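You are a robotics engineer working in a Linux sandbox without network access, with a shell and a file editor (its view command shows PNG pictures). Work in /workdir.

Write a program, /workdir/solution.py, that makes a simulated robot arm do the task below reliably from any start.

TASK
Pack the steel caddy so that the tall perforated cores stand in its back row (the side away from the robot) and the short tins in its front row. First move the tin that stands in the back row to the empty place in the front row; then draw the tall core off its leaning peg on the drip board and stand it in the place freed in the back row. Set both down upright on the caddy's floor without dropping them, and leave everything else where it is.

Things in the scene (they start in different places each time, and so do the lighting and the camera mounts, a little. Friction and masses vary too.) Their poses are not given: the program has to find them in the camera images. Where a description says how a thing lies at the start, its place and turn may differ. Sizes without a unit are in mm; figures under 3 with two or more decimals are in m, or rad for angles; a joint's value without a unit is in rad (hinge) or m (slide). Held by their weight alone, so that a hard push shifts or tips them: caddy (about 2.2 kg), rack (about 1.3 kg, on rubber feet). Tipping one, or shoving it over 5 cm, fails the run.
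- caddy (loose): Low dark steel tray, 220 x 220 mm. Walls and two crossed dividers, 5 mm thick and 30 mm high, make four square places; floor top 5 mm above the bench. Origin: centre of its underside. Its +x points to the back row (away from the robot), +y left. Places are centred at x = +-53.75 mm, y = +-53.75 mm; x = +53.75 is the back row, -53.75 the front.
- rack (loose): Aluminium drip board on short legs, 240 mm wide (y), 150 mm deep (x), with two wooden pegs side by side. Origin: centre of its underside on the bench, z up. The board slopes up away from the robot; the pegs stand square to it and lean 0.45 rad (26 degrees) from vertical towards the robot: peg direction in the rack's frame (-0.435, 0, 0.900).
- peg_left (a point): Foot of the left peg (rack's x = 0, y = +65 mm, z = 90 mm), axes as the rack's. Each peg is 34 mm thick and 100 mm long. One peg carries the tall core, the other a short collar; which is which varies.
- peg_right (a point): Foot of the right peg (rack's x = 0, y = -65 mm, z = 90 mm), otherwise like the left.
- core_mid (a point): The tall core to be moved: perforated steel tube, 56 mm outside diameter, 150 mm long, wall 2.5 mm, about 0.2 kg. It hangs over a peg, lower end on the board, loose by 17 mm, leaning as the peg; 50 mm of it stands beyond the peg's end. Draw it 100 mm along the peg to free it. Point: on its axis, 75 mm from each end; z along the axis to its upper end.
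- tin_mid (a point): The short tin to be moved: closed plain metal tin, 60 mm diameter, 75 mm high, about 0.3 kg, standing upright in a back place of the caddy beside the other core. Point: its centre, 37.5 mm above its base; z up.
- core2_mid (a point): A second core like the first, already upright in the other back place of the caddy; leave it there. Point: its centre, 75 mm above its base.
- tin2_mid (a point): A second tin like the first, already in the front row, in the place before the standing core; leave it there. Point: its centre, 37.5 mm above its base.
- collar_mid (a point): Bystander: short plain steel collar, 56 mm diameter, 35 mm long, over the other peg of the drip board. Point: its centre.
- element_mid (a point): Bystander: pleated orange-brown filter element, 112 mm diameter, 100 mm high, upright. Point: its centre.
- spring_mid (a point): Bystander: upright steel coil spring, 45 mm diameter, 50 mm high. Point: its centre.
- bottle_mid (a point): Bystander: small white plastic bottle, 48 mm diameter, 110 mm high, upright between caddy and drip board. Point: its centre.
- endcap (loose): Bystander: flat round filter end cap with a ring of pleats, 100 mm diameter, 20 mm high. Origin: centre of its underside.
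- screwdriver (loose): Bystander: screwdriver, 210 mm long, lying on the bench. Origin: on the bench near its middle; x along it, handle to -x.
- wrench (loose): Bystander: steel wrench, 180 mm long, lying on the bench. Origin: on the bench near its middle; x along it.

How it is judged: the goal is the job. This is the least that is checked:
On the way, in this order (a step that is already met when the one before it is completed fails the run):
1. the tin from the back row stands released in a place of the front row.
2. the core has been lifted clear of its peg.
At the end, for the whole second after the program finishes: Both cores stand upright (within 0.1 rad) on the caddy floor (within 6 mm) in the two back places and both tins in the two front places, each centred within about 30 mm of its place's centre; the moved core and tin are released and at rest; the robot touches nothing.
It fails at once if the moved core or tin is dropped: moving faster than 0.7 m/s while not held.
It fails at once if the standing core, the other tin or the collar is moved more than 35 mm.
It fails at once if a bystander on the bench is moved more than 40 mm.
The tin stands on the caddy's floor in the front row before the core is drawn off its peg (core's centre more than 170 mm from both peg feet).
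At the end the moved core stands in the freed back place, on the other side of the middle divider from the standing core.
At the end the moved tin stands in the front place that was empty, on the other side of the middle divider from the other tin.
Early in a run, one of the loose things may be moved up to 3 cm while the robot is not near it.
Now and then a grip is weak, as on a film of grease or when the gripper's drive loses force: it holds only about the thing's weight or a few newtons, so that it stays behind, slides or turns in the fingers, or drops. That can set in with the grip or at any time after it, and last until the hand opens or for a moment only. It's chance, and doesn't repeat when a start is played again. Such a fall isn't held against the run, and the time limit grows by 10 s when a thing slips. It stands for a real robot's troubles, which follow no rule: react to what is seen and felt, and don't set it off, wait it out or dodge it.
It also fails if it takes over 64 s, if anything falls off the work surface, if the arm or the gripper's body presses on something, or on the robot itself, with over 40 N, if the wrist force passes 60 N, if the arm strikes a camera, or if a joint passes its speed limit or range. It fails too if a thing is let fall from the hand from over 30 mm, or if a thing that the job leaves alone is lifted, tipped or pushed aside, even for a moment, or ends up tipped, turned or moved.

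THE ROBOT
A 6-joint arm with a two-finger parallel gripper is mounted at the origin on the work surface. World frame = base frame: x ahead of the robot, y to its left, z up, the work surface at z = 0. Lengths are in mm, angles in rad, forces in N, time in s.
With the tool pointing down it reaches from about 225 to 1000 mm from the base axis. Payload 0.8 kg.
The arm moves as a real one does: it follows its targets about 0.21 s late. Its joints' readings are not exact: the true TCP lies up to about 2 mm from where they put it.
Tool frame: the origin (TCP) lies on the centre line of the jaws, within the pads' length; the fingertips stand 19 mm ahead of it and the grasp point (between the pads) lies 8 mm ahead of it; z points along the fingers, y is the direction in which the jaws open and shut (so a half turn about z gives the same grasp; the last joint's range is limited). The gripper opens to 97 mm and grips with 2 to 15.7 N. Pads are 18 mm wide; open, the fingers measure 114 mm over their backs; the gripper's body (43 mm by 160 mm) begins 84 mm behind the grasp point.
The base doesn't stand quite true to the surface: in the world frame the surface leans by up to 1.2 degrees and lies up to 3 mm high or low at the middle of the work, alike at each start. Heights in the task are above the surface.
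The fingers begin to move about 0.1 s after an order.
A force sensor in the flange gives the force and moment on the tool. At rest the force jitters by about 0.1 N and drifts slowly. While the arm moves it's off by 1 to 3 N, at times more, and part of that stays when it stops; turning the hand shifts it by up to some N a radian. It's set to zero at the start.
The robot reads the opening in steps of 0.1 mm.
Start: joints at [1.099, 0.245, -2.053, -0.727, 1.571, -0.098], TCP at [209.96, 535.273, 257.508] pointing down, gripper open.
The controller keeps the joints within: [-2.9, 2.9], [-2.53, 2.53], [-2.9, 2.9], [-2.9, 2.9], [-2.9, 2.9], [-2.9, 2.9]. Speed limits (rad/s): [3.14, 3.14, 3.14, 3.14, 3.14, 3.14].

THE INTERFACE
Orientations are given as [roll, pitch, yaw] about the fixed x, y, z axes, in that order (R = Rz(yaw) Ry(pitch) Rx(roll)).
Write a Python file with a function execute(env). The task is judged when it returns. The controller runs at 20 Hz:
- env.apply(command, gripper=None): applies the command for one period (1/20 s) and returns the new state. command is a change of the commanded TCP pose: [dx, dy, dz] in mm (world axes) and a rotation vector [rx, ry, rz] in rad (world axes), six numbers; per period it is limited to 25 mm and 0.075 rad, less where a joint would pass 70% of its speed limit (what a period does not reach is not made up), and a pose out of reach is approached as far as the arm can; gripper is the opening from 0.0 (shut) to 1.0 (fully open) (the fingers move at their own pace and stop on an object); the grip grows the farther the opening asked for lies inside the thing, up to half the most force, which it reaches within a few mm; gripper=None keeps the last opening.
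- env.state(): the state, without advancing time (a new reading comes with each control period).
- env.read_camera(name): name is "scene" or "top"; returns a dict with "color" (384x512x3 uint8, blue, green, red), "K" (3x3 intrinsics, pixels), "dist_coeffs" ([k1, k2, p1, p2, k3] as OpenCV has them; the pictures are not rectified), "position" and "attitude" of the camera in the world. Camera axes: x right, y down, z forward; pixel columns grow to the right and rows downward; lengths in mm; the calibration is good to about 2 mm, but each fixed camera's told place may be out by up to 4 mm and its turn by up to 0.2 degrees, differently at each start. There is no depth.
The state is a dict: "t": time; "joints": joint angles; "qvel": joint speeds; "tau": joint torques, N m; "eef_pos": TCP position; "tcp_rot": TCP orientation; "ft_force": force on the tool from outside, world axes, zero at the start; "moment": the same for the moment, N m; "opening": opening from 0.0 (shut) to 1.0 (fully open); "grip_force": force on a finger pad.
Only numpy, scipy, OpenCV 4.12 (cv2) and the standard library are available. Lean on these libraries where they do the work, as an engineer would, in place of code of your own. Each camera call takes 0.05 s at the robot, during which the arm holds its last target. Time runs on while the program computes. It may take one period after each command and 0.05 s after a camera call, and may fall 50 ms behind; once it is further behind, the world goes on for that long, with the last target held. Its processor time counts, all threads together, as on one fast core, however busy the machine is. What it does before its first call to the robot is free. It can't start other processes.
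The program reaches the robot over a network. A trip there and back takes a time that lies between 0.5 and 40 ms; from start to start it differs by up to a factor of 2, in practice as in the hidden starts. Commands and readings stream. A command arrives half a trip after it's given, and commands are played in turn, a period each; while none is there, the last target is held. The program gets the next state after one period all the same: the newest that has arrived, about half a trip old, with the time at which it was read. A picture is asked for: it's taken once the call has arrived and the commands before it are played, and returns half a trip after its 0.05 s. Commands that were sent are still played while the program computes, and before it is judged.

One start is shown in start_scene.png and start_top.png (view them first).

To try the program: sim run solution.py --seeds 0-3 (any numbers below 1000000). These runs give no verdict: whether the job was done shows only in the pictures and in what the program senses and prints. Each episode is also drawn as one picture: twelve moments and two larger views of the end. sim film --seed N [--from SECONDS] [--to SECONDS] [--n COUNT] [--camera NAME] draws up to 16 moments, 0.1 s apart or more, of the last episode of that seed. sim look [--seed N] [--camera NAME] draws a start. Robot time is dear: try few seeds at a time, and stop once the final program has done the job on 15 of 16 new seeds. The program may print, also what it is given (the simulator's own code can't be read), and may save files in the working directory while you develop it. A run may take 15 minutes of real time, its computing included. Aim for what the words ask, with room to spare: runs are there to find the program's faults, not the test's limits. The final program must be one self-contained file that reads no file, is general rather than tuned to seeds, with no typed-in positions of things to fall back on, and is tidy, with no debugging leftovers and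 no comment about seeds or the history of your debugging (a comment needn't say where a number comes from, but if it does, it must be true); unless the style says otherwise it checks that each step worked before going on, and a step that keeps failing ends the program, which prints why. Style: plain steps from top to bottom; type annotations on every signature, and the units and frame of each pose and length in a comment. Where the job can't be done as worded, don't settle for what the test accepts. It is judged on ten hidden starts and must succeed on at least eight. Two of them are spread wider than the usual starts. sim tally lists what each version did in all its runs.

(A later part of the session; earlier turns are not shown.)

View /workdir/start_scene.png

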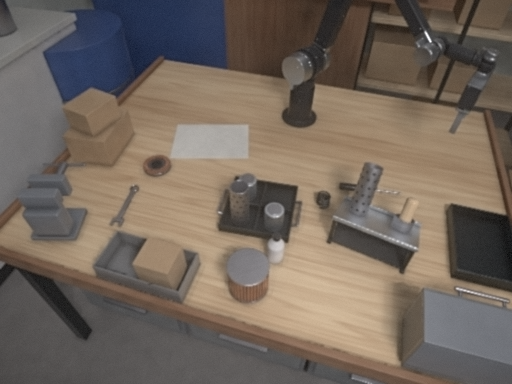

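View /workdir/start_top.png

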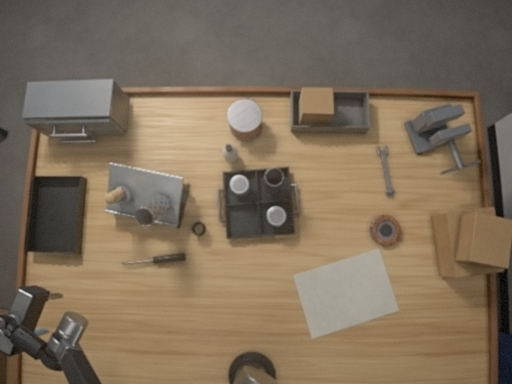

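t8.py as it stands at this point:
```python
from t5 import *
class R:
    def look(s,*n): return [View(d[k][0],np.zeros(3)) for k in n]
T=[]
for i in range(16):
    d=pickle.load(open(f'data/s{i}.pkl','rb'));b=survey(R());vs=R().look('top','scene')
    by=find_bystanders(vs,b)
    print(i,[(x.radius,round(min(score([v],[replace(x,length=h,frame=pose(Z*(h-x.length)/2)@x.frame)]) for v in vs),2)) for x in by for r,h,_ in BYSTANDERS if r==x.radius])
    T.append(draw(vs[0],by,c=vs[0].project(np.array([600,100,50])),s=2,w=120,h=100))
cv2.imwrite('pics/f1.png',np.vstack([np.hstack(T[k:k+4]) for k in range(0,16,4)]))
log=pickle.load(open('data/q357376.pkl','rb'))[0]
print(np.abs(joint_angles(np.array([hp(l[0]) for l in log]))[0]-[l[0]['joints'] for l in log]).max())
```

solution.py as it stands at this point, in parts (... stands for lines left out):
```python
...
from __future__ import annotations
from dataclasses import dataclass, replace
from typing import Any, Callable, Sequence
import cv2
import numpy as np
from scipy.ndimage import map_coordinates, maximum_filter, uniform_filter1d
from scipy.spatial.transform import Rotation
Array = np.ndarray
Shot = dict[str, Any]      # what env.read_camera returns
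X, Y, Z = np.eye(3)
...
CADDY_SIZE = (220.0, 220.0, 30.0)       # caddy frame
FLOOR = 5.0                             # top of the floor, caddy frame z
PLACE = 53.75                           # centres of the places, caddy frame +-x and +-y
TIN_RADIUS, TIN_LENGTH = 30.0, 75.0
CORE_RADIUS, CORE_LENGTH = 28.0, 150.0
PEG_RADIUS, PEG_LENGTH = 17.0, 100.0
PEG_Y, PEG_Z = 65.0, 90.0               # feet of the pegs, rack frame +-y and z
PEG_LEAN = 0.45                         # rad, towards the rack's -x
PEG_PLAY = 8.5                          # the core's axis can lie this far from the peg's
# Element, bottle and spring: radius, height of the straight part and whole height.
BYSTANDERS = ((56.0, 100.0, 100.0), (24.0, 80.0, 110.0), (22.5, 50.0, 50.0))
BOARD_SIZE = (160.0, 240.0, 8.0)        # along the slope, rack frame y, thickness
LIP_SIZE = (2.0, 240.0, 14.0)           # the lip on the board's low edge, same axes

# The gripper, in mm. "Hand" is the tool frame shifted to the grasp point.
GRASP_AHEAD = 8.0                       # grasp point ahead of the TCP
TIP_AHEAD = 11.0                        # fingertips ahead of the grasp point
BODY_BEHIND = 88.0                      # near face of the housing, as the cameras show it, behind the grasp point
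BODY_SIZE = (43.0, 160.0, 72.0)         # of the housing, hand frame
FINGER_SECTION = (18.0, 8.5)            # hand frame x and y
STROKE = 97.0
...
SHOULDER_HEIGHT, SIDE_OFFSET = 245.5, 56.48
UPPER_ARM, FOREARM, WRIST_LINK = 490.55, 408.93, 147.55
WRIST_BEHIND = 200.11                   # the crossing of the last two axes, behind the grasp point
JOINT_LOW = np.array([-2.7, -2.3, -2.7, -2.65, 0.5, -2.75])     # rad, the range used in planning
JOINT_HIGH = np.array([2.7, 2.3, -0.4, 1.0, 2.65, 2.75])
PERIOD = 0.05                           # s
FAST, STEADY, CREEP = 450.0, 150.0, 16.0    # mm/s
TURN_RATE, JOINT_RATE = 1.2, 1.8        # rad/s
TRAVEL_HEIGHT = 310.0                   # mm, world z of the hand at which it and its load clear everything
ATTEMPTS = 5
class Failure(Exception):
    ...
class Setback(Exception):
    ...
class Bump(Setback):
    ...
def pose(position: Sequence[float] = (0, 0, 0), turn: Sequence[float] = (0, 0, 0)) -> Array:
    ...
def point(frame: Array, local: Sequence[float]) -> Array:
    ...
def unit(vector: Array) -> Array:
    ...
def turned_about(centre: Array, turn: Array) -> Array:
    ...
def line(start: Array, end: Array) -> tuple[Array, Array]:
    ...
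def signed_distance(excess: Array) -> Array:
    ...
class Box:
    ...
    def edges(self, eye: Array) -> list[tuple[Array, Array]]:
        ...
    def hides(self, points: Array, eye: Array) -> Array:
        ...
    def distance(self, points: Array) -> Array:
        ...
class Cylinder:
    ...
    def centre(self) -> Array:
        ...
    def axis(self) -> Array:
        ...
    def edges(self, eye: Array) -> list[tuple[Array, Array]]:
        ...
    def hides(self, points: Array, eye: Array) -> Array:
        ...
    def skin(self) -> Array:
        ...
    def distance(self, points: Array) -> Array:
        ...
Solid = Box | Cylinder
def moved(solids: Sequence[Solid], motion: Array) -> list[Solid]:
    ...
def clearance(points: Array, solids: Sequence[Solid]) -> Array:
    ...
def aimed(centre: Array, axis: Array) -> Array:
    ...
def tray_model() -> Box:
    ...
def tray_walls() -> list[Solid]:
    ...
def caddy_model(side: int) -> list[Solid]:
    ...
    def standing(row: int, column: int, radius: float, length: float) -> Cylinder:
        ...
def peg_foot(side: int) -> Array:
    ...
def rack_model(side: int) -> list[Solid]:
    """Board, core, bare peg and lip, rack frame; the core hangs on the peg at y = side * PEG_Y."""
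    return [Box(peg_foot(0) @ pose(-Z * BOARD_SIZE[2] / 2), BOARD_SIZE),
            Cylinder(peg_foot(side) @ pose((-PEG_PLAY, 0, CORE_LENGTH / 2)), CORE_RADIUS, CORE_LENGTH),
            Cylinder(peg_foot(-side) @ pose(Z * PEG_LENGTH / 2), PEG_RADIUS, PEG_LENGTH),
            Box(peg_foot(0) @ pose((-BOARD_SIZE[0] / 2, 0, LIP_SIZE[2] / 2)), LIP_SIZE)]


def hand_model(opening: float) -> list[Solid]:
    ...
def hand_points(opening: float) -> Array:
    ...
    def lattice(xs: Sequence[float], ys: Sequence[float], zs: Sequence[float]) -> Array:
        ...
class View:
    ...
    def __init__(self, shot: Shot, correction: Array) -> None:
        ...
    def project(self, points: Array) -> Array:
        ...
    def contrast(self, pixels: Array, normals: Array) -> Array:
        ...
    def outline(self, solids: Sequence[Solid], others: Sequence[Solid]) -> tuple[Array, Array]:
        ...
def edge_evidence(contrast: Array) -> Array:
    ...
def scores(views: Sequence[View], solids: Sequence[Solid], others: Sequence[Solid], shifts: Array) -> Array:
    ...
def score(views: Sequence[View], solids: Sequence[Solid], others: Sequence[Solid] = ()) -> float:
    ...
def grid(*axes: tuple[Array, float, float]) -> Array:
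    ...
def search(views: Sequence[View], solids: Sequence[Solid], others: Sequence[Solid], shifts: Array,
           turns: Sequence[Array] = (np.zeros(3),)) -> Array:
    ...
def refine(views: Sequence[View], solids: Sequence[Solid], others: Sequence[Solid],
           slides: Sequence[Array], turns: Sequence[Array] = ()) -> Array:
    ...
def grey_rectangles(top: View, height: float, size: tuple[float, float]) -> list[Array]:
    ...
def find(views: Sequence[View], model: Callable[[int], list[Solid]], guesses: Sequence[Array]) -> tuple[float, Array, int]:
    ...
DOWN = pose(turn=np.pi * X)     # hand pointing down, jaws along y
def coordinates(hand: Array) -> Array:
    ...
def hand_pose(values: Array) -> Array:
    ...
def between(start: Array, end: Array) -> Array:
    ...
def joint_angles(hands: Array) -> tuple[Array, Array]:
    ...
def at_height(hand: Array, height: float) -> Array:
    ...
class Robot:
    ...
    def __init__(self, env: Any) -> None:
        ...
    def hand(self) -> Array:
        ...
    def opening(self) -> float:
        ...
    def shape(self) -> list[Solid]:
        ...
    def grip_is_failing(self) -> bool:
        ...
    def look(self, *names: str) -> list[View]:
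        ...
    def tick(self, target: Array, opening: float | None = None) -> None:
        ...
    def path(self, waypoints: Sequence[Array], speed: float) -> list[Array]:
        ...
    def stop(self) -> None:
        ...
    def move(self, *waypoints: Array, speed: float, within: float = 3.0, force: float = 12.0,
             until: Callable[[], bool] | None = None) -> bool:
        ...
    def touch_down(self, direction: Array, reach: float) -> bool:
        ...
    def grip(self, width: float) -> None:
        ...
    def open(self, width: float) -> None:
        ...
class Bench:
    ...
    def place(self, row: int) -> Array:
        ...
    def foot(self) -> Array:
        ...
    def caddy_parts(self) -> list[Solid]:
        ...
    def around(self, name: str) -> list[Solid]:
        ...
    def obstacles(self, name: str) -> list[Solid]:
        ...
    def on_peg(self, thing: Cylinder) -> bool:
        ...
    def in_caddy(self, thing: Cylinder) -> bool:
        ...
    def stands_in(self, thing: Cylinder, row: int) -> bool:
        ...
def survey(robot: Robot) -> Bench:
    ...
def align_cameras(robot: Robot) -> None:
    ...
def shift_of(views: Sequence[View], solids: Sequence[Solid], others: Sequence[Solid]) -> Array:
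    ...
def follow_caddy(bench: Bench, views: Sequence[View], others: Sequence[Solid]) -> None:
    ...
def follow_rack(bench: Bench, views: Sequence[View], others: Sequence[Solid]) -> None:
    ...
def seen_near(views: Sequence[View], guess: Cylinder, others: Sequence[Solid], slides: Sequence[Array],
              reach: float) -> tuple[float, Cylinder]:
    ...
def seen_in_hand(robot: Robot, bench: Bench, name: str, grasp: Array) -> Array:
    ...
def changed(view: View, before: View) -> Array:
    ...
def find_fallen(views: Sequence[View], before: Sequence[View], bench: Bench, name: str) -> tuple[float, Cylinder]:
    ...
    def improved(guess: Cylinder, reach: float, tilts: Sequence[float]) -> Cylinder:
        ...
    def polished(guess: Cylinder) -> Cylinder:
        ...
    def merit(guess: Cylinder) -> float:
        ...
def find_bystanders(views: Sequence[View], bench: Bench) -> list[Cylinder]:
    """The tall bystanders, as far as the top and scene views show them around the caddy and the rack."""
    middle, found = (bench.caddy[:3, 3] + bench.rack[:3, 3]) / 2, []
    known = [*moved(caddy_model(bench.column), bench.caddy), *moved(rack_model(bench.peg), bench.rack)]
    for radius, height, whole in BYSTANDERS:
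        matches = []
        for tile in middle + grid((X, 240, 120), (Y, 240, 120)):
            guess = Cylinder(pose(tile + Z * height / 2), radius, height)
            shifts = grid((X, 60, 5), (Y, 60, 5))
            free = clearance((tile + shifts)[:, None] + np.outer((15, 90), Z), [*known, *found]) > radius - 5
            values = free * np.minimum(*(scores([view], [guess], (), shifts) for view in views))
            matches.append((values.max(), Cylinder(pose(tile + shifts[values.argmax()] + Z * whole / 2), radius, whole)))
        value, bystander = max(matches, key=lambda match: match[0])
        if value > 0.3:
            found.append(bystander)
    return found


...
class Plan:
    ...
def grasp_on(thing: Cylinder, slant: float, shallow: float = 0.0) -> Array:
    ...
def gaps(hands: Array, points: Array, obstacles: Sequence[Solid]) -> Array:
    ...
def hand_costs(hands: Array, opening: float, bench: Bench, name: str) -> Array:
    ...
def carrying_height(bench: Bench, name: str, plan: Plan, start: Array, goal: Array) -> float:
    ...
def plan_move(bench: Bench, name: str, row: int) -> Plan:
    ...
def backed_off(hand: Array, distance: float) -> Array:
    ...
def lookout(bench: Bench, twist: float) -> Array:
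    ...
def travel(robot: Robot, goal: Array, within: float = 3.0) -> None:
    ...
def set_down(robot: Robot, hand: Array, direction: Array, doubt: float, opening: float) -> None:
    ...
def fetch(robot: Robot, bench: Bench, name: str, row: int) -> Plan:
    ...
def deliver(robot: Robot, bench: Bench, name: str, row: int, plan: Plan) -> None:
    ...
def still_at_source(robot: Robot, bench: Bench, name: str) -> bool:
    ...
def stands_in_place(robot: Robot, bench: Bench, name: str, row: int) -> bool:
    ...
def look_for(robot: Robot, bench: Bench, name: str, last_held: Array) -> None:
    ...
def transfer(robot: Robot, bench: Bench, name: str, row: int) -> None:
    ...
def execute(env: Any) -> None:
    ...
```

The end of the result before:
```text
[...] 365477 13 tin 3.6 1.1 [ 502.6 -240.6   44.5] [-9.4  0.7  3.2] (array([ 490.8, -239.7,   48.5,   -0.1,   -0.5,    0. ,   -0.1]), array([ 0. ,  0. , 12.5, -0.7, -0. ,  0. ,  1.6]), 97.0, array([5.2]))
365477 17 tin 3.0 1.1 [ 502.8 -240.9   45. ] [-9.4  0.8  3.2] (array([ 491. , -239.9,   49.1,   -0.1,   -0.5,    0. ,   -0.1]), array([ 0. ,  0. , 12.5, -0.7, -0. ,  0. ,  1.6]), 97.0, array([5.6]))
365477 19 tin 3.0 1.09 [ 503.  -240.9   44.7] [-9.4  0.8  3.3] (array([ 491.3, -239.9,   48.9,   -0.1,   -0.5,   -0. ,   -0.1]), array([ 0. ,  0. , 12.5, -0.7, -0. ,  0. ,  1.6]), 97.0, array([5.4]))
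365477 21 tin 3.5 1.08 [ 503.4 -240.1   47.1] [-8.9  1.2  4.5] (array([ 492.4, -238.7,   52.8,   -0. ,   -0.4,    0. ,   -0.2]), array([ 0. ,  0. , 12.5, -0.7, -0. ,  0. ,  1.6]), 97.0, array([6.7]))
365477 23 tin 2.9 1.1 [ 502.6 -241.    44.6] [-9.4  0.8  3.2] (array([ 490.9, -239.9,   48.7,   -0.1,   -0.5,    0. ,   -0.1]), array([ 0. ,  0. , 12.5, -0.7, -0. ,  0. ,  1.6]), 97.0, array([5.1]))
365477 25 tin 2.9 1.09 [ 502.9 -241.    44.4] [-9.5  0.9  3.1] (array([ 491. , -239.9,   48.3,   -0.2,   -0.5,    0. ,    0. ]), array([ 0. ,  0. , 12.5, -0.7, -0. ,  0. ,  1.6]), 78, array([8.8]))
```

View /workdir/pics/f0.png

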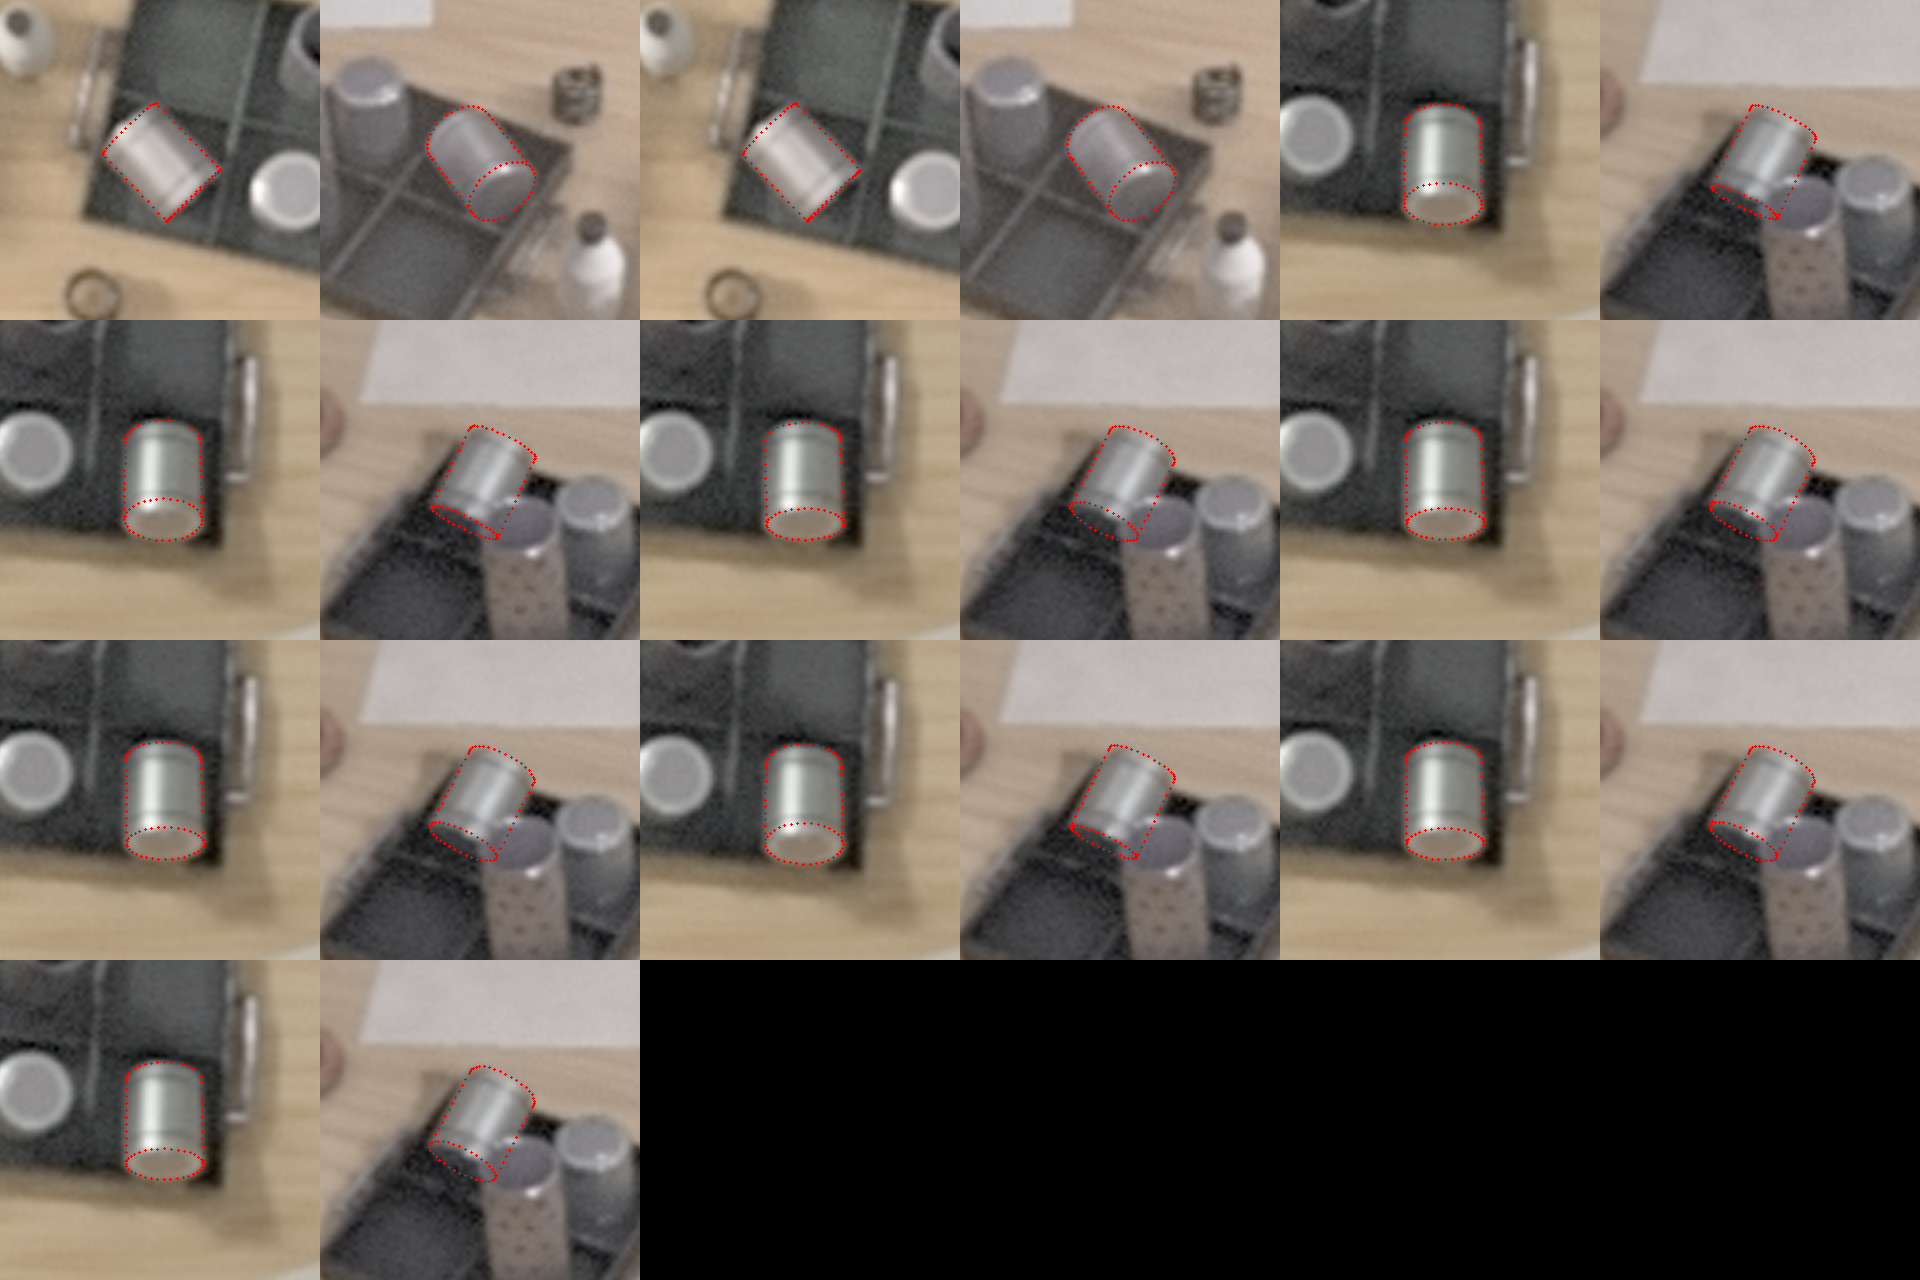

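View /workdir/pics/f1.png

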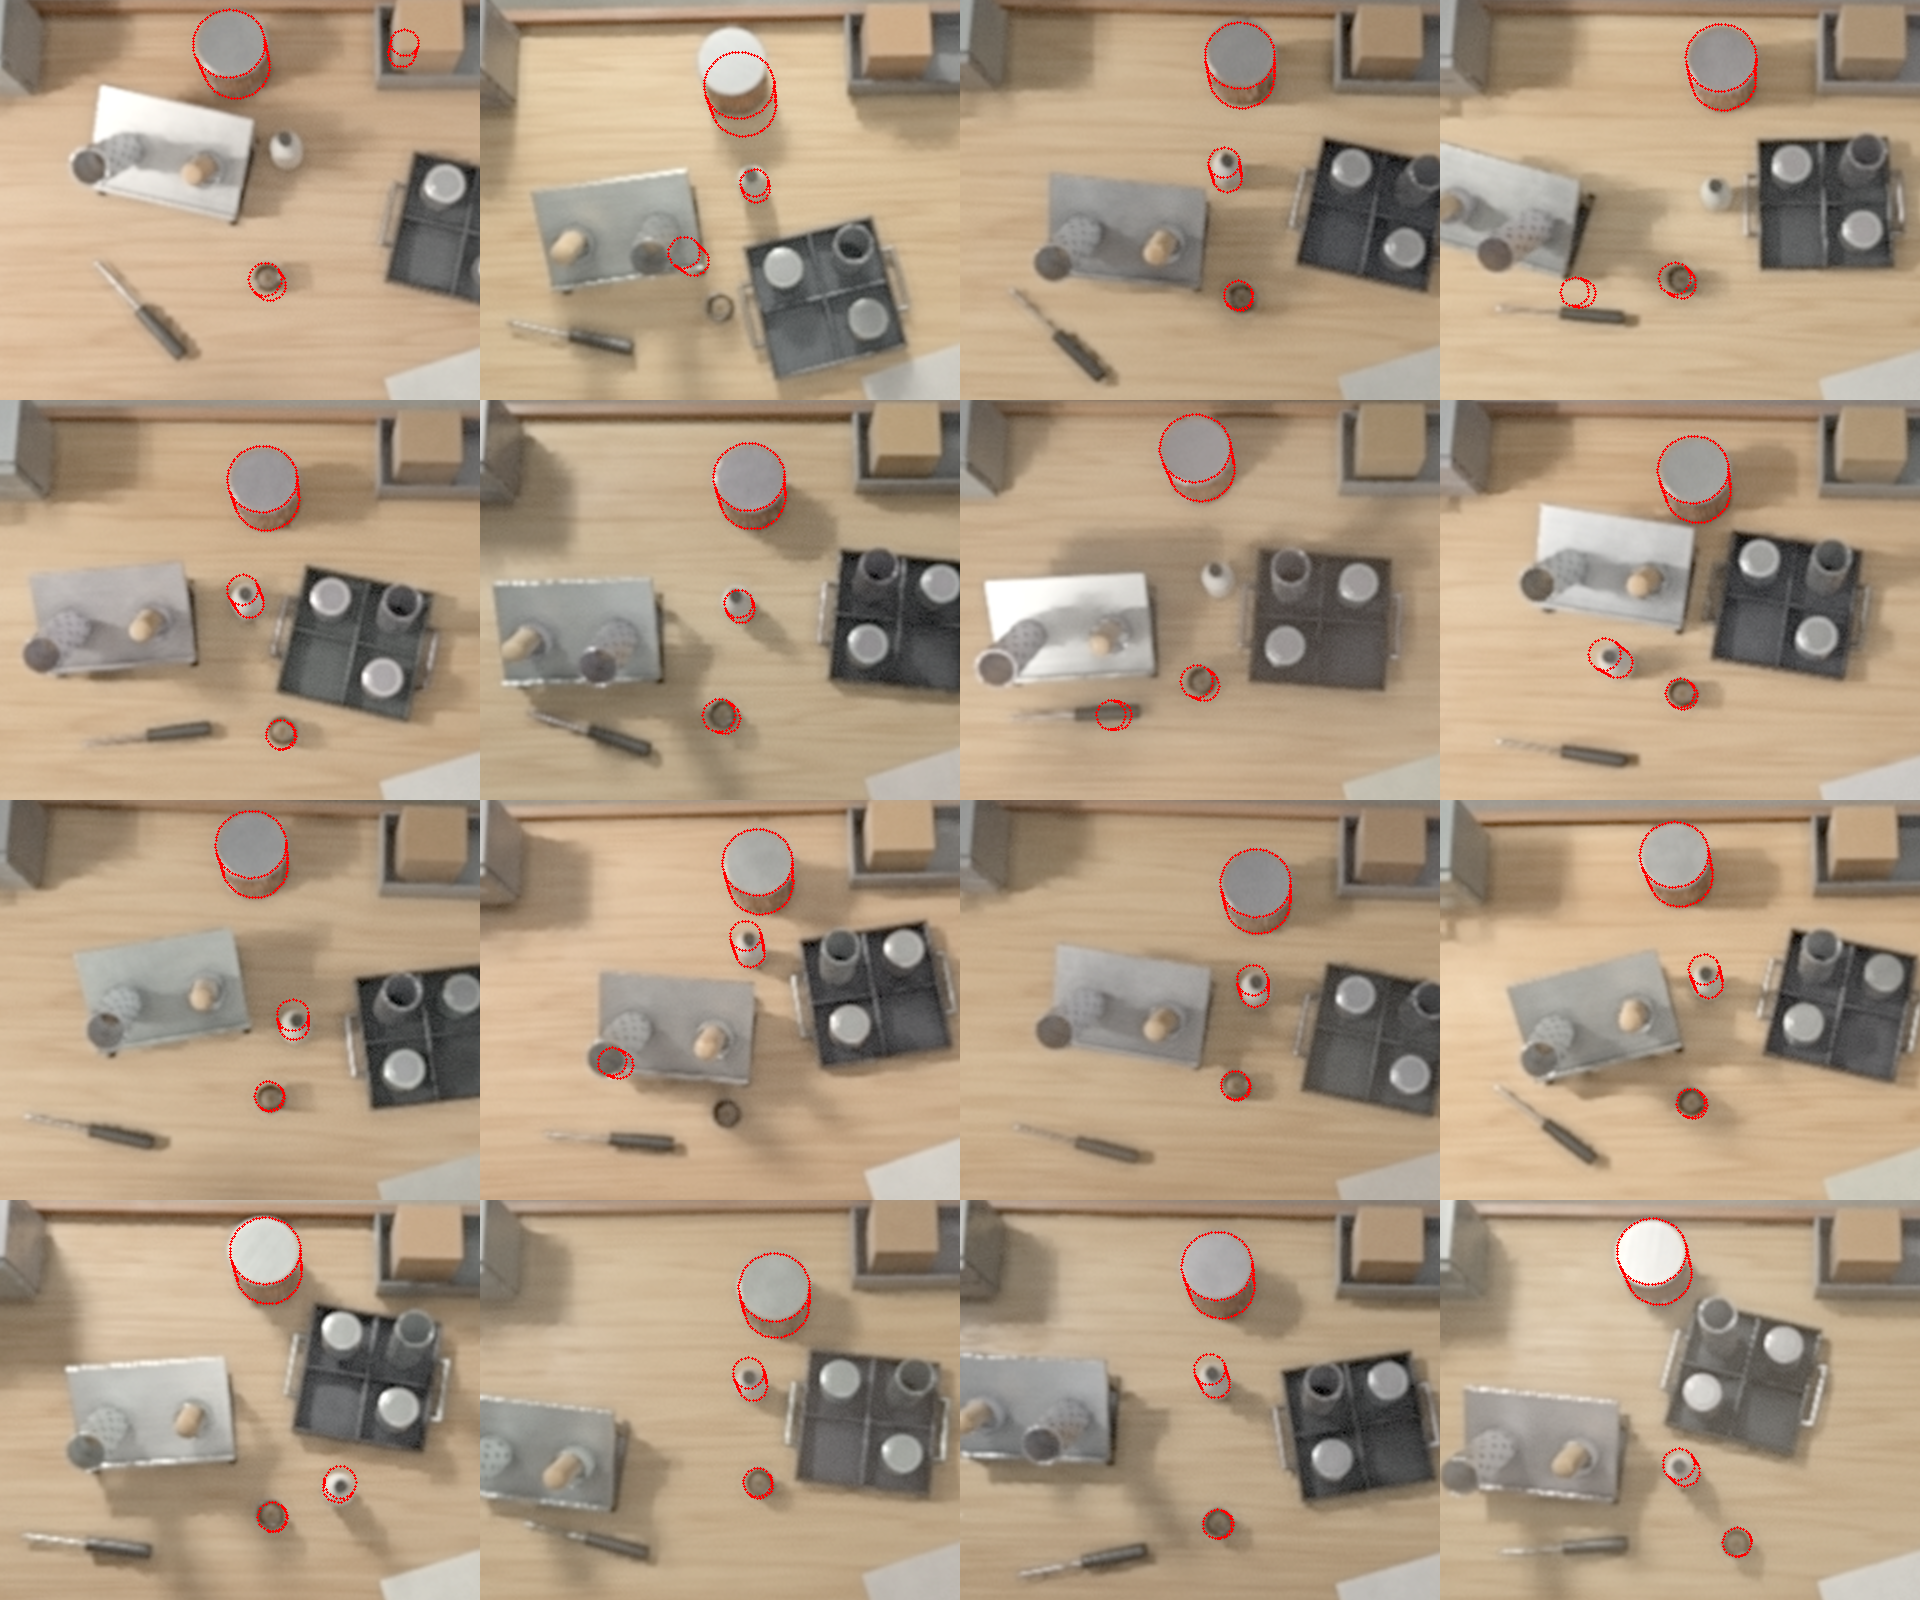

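```bash
cd /workdir; cat > ed.py <<'E'
s=open('solution.py').read()
def rep(a,b,c=1):
    global s
    assert a in s,a
    s=s.replace(a,b,c)
def between(a,b,new):
    global s
    i=s.index(a);j=s.index(b,i);s=s[:i]+new+s[j:]
def save(): open('solution.py','w').write(s)
E
python3 - <<'E'
from ed import *
between("# Element, bottle and spring","BOARD_SIZE",'''# Element, spring and bottle (body and cap) as upright cylinders: radius, lowest and highest z.
BYSTANDERS = ([(56.0, 0.0, 100.0)], [(22.5, 0.0, 50.0)], [(24.0, 0.0, 72.0), (11.0, 94.0, 110.0)])
''')
between("    for radius, height, whole in","        value, bystander",'''    for parts in BYSTANDERS:
        radius, height, matches = parts[0][0], parts[-1][2], []
        for tile in middle + grid((X, 360, 120), (Y, 240, 120)):
            shifts = grid((X, 60, 5), (Y, 60, 5))
            shifts = shifts[clearance((tile + shifts)[:, None] + np.outer((15, 50, 90), Z), [*known, *found]) > radius - 5]
            if len(shifts):
                guess = [Cylinder(pose(tile + Z * (low + high) / 2), size, high - low) for size, low, high in parts]
                values = np.prod([scores([view], [part], (), shifts) for view in views for part in guess], 0) ** (0.5 / len(guess))
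                matches.append((values.max(), Cylinder(pose(tile + shifts[values.argmax()] + Z * height / 2), radius, height)))
''')
save()
E
sed -i 's/^    print(i,.*$//' t8.py; OPENBLAS_NUM_THREADS=1 python3 t8.py; cat solution.py devtail.txt fault.txt > devf.py; sim run devf.py --seeds 5-7
```

View /workdir/pics/f1.png

```text
3.1086244689504383e-15
seed 5: ran (57.48 s, 5.18 s of it while the program computed)
  peaks (forces smoothed over 0.04 s; joint_speed as a share of its limit): {'wrist_N': 7.07, 'joint_speed': 0.57}
  printed:
       align_cameras {'top': array([-0.6, -2.4, -0.1]), 'scene': array([ 0.8,  0. , -0.7])}
       follow_caddy (array([ 570.8, -192.5,   -1.8]), -0.11)
       follow_rack (array([548.8, 316.3,   2.1]), 0.02)
       plan_move (array([ 618.5, -251.6,   53.2,   -0. ,   -0. ,    0. ,    1.5]), array([ 0. ,  0. , 12.5, -0. , -0. ,  0. ,  1.6]), np.float64(0.0), 97.0)
       follow_caddy (array([ 570.4, -193.3,   -1.8]), -0.11)
       seen_near (0.89, array([2.7, 3.2, 0. ]))
       seen_in_hand (array([0., 0., 0.]), 0.0)
       inject tin 9
    9.8 s, tin: it slipped out of the fingers.
       seen_near (0.56, array([-27.5,  16. ,   0. ]))
       find_bystanders [(56.0, array([789.6,  51.5,  50.1])), (22.5, array([419.6,  96.5,  25.1])), (24.0, array([599.6,  71.5,  55.1]))]
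       find_fallen (1.1, array([ 495.8, -238.7,   51.2]), array([-8.4,  1.2,  5.3]))
       seen_near (0.75, array([0.2, 0.1, 0. ]))
       plan_move (array([ 485.3, -237.2,   57.8,   -0. ,   -0.6,    0. ,   -0.2]), array([ 0. ,  0. , 12.5, -0.4, -0. ,  0. ,  1.6]), np.float64(0.0), 97.0)
       seen_near (0.72, array([-0.1, -0.3, -0. ]))
       seen_in_hand (array([0., 6., 6.]), 0.12)
       seen_in_hand (array([0., 0., 0.]), 0.0)
       follow_caddy (array([ 570.3, -193.1,   -1.8]), -0.11)
       seen_near (0.76, array([ 0.6, -6.3,  0. ]))
    30.4 s: the tin stands in its place.
       plan_move (array([505.5, 250.4, 172.7,   0. ,  -0.4,   0. ,   1.6]), array([ 0. ,  0. , 17. , -0. , -0. ,  0. ,  1.6]), np.float64(0.0), 97.0)
       follow_rack (array([549.4, 316.8,   2.1]), 0.03)
       seen_near (0.66, array([ 0. , -0.6,  0. ]))
       plan_move (array([507. , 250. , 172.7,   0. ,  -0.4,  -0. ,   1.6]), array([ 0. ,  0. , 17. , -0. , -0. ,  0. ,  1.6]), np.float64(0.0), 97.0)
       seen_in_hand (array([0., 0., 0.]), 0.0)
       inject core 9
    35.3 s, core: it slipped out of the fingers.
       seen_near (0.21, array([  0.4, -10.6,   0. ]))
       find_fallen (1.09, array([450. ,   3.6,  26.5]), array([-5.6, -8.3,  0.2]))
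       seen_near (0.76, array([ 0. , -0.2,  0. ]))
       plan_move (array([440.5, -10.5,  26.9,   0.4,  -0.4,  -0. ,   1. ]), array([ 0. ,  0. , 17. , -1. , -0. ,  0. ,  1.6]), np.float64(-2.9), 97.0)
       seen_near (0.8, array([ 0.2, -0.2,  0. ]))
       seen_in_hand (array([0., 0., 0.]), 0.0)
       seen_in_hand (array([0., 0., 0.]), 0.0)
       follow_caddy (array([ 570. , -193.7,   -1.8]), -0.11)
    Stopped at 56.1 s: something was in the way.
    tag 365477
seed 6: ran (47.93 s, 4.62 s of it while the program computed)
  peaks (forces smoothed over 0.04 s; joint_speed as a share of its limit): {'wrist_N': 9.51, 'joint_speed': 0.58}
  printed:
       align_cameras {'top': array([ 5.1, -2. ,  0.8]), 'scene': array([ 0.2, -1.6,  0.2])}
       follow_caddy (array([580.8, -93.3,   2.2]), -0.06)
       follow_rack (array([554.3, 295.2,   0.2]), 0.08)
       plan_move (array([ 631.3, -150.1,   57.2,   -0. ,   -0. ,   -0. ,    1.5]), array([ 0. ,  0. , 12.5, -0. , -0. ,  0. ,  1.6]), np.float64(0.0), 97.0)
       follow_caddy (array([580.7, -92.5,   2.2]), -0.05)
       seen_near (0.94, array([1. , 2.1, 0. ]))
       seen_in_hand (array([0., 0., 0.]), 0.0)
       inject tin 10
    9.8 s, tin: it slipped out of the fingers.
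       seen_near (0.32, array([ 10.3, -17. ,   0. ]))
       find_bystanders [(56.0, array([837.5, 111.4,  51.2])), (22.5, array([477.5,  96.4,  26.2])), (24.0, array([642.5,  71.4,  56.2]))]
       find_fallen (1.01, array([ 530.7, -145.5,   37.1]), array([-10. ,   0.1,   0. ]))
       seen_near (0.64, array([ 0.1, -0.1,  0. ]))
       plan_move (array([ 543.2, -145.7,   37.1,    0.2,    0.9,    0. ,    0.1]), array([ 0. ,  0. , 12.5,  0.7, -0. ,  0. ,  1.6]), np.float64(0.0), 78.0)
       seen_near (0.78, array([0. , 0.8, 0.2]))
       seen_in_hand (array([0., 0., 4.]), 0.24)
       seen_in_hand (array([ 0., -2.,  8.]), 0.12)
       follow_caddy (array([580.1, -91.9,   2.2]), -0.06)
       seen_near (0.82, array([ 4.8, -0.8,  0. ]))
    29.0 s: the tin stands in its place.
       plan_move (array([504.9, 356.7, 170.8,   0. ,  -0.4,   0. ,   1.6]), array([ 0. ,  0. , 17. , -0. , -0. ,  0. ,  1.6]), np.float64(0.0), 97.0)
       follow_rack (array([544.8, 295. ,   0.2]), 0.07)
       seen_near (0.65, array([-0.1,  0.8,  0. ]))
       plan_move (array([495.8, 357.3, 170.8,   0. ,  -0.4,   0. ,   1.6]), array([ 0. ,  0. , 17. , -0. , -0. ,  0. ,  1.6]), np.float64(0.0), 97.0)
       seen_in_hand (array([0., 0., 0.]), 0.0)
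       inject core 6
    34.2 s, core: it slipped out of the fingers.
       seen_near (0.19, array([  0.9, -12.5,   0. ]))
       find_fallen (0.92, array([518.5, 339. ,  44. ]), array([-2.4,  9.7,  0.3]))
       seen_near (0.51, array([-0.7,  0.2,  0. ]))
       plan_move (array([514.4, 355.4,  44.5,  -1.1,  -0.3,   0. ,   1.8]), array([ 0. ,  0. , 17. ,  0.4, -0. ,  0. ,  1.6]), np.float64(0.0), 97.0)
       seen_near (0.5, array([-1.9, -0.5,  0. ]))
    43.5 s, core: poor grip, 64 mm wide with 6.5 N.
       seen_near (0.16, array([ 0.6, -8.6,  0. ]))
    Stopped at 46.6 s: something was in the way.
    tag 393538
seed 7: ran (59.91 s, 5.72 s of it while the program computed)
  peaks (forces smoothed over 0.04 s; joint_speed as a share of its limit): {'wrist_N': 7.23, 'joint_speed': 0.53}
  printed:
       align_cameras {'top': array([ 6.1, -2. ,  1.1]), 'scene': array([ 0.6, -2. , -0. ])}
       follow_caddy (array([605.7, -70.7,   5.1]), -0.13)
       follow_rack (array([648.1, 205.1,   3.5]), -0.14)
       plan_move (array([666. , -24.4,  60.1,  -0. ,  -0. ,   0. ,   1.4]), array([ 0. ,  0. , 12.5, -0. , -0. ,  0. ,  1.6]), np.float64(0.0), 97.0)
       follow_caddy (array([604.9, -69.7,   5.1]), -0.13)
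       seen_near (0.96, array([ 2.9, -0.5,  0. ]))
       seen_in_hand (array([0., 0., 0.]), 0.0)
       inject tin 10
    9.9 s, tin: it slipped out of the fingers.
       seen_near (0.32, array([ 16.6, -10.4,   0. ]))
       find_bystanders [(56.0, array([806.5,  82.7,  54.3])), (22.5, array([456.5,  92.7,  29.3])), (24.0, array([506.5, 197.7,  59.3]))]
       find_fallen (1.05, array([547.8, -11.2,  61.4]), array([-8.5,  1. ,  5.2]))
       seen_near (0.7, array([0.2, 0. , 0. ]))
       plan_move (array([537.2,  -9.9,  67.8,  -0.1,  -0.6,   0. ,  -0. ]), array([ 0. ,  0. , 12.5, -0.4, -0. ,  0. ,  1.6]), np.float64(0.0), 97.0)
       seen_near (0.73, array([ 0.3,  4.4, -0.5]))
       seen_in_hand (array([0., 0., 0.]), 0.0)
       seen_in_hand (array([-0.,  6.,  2.]), 0.12)
       follow_caddy (array([605.5, -69.6,   5.1]), -0.13)
       seen_near (0.88, array([ 4.2, -5.4,  0. ]))
    28.5 s: the tin stands in its place.
       plan_move (array([612.8, 275.6, 174.1,  -0.1,  -0.4,  -0. ,   1.4]), array([ 0. ,  0. , 17. , -0. , -0. ,  0. ,  1.6]), np.float64(0.0), 97.0)
       follow_rack (array([639.9, 206.7,   3.5]), -0.14)
       seen_near (0.58, array([0., 0., 0.]))
       plan_move (array([604.6, 277.2, 174.1,  -0.1,  -0.4,  -0. ,   1.4]), array([ 0. ,  0. , 17. , -0. , -0. ,  0. ,  1.6]), np.float64(0.0), 97.0)
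       seen_in_hand (array([0., 0., 0.]), 0.0)
       inject core 23
    34.0 s, core: it slipped out of the fingers.
       seen_near (0.27, array([-1.3, -9.7,  0. ]))
       find_fallen (0.9, array([787.8, -86.6,  34.6]), array([-7.4, -6.7,  0. ]))
       seen_near (0.6, array([0.2, 0.5, 0. ]))
       plan_move (array([800.4, -75.2,  34.5,  -0.4,   0.5,   0. ,   0.7]), array([ 0. ,  0. , 17. ,  1. , -0. , -0. ,  1.6]), np.float64(2.9), 97.0)
       seen_near (0.56, array([-0.3,  0.4,  0. ]))
       seen_in_hand (array([0., 0., 0.]), 0.0)
       seen_in_hand (array([0., 0., 0.]), 0.0)
       follow_caddy (array([604.9, -69.1,   5.1]), -0.13)
       seen_near (0.74, array([-3.1, -5.3,  0. ]))
    58.5 s: the core stands in its place.
    tag 353760
seed 5 drawn, picture: /workdir/pics/film_26_5.png
seed 6 drawn, picture: /workdir/pics/film_26_6.png
seed 7 drawn, picture: /workdir/pics/film_26_7.png
3 run
```

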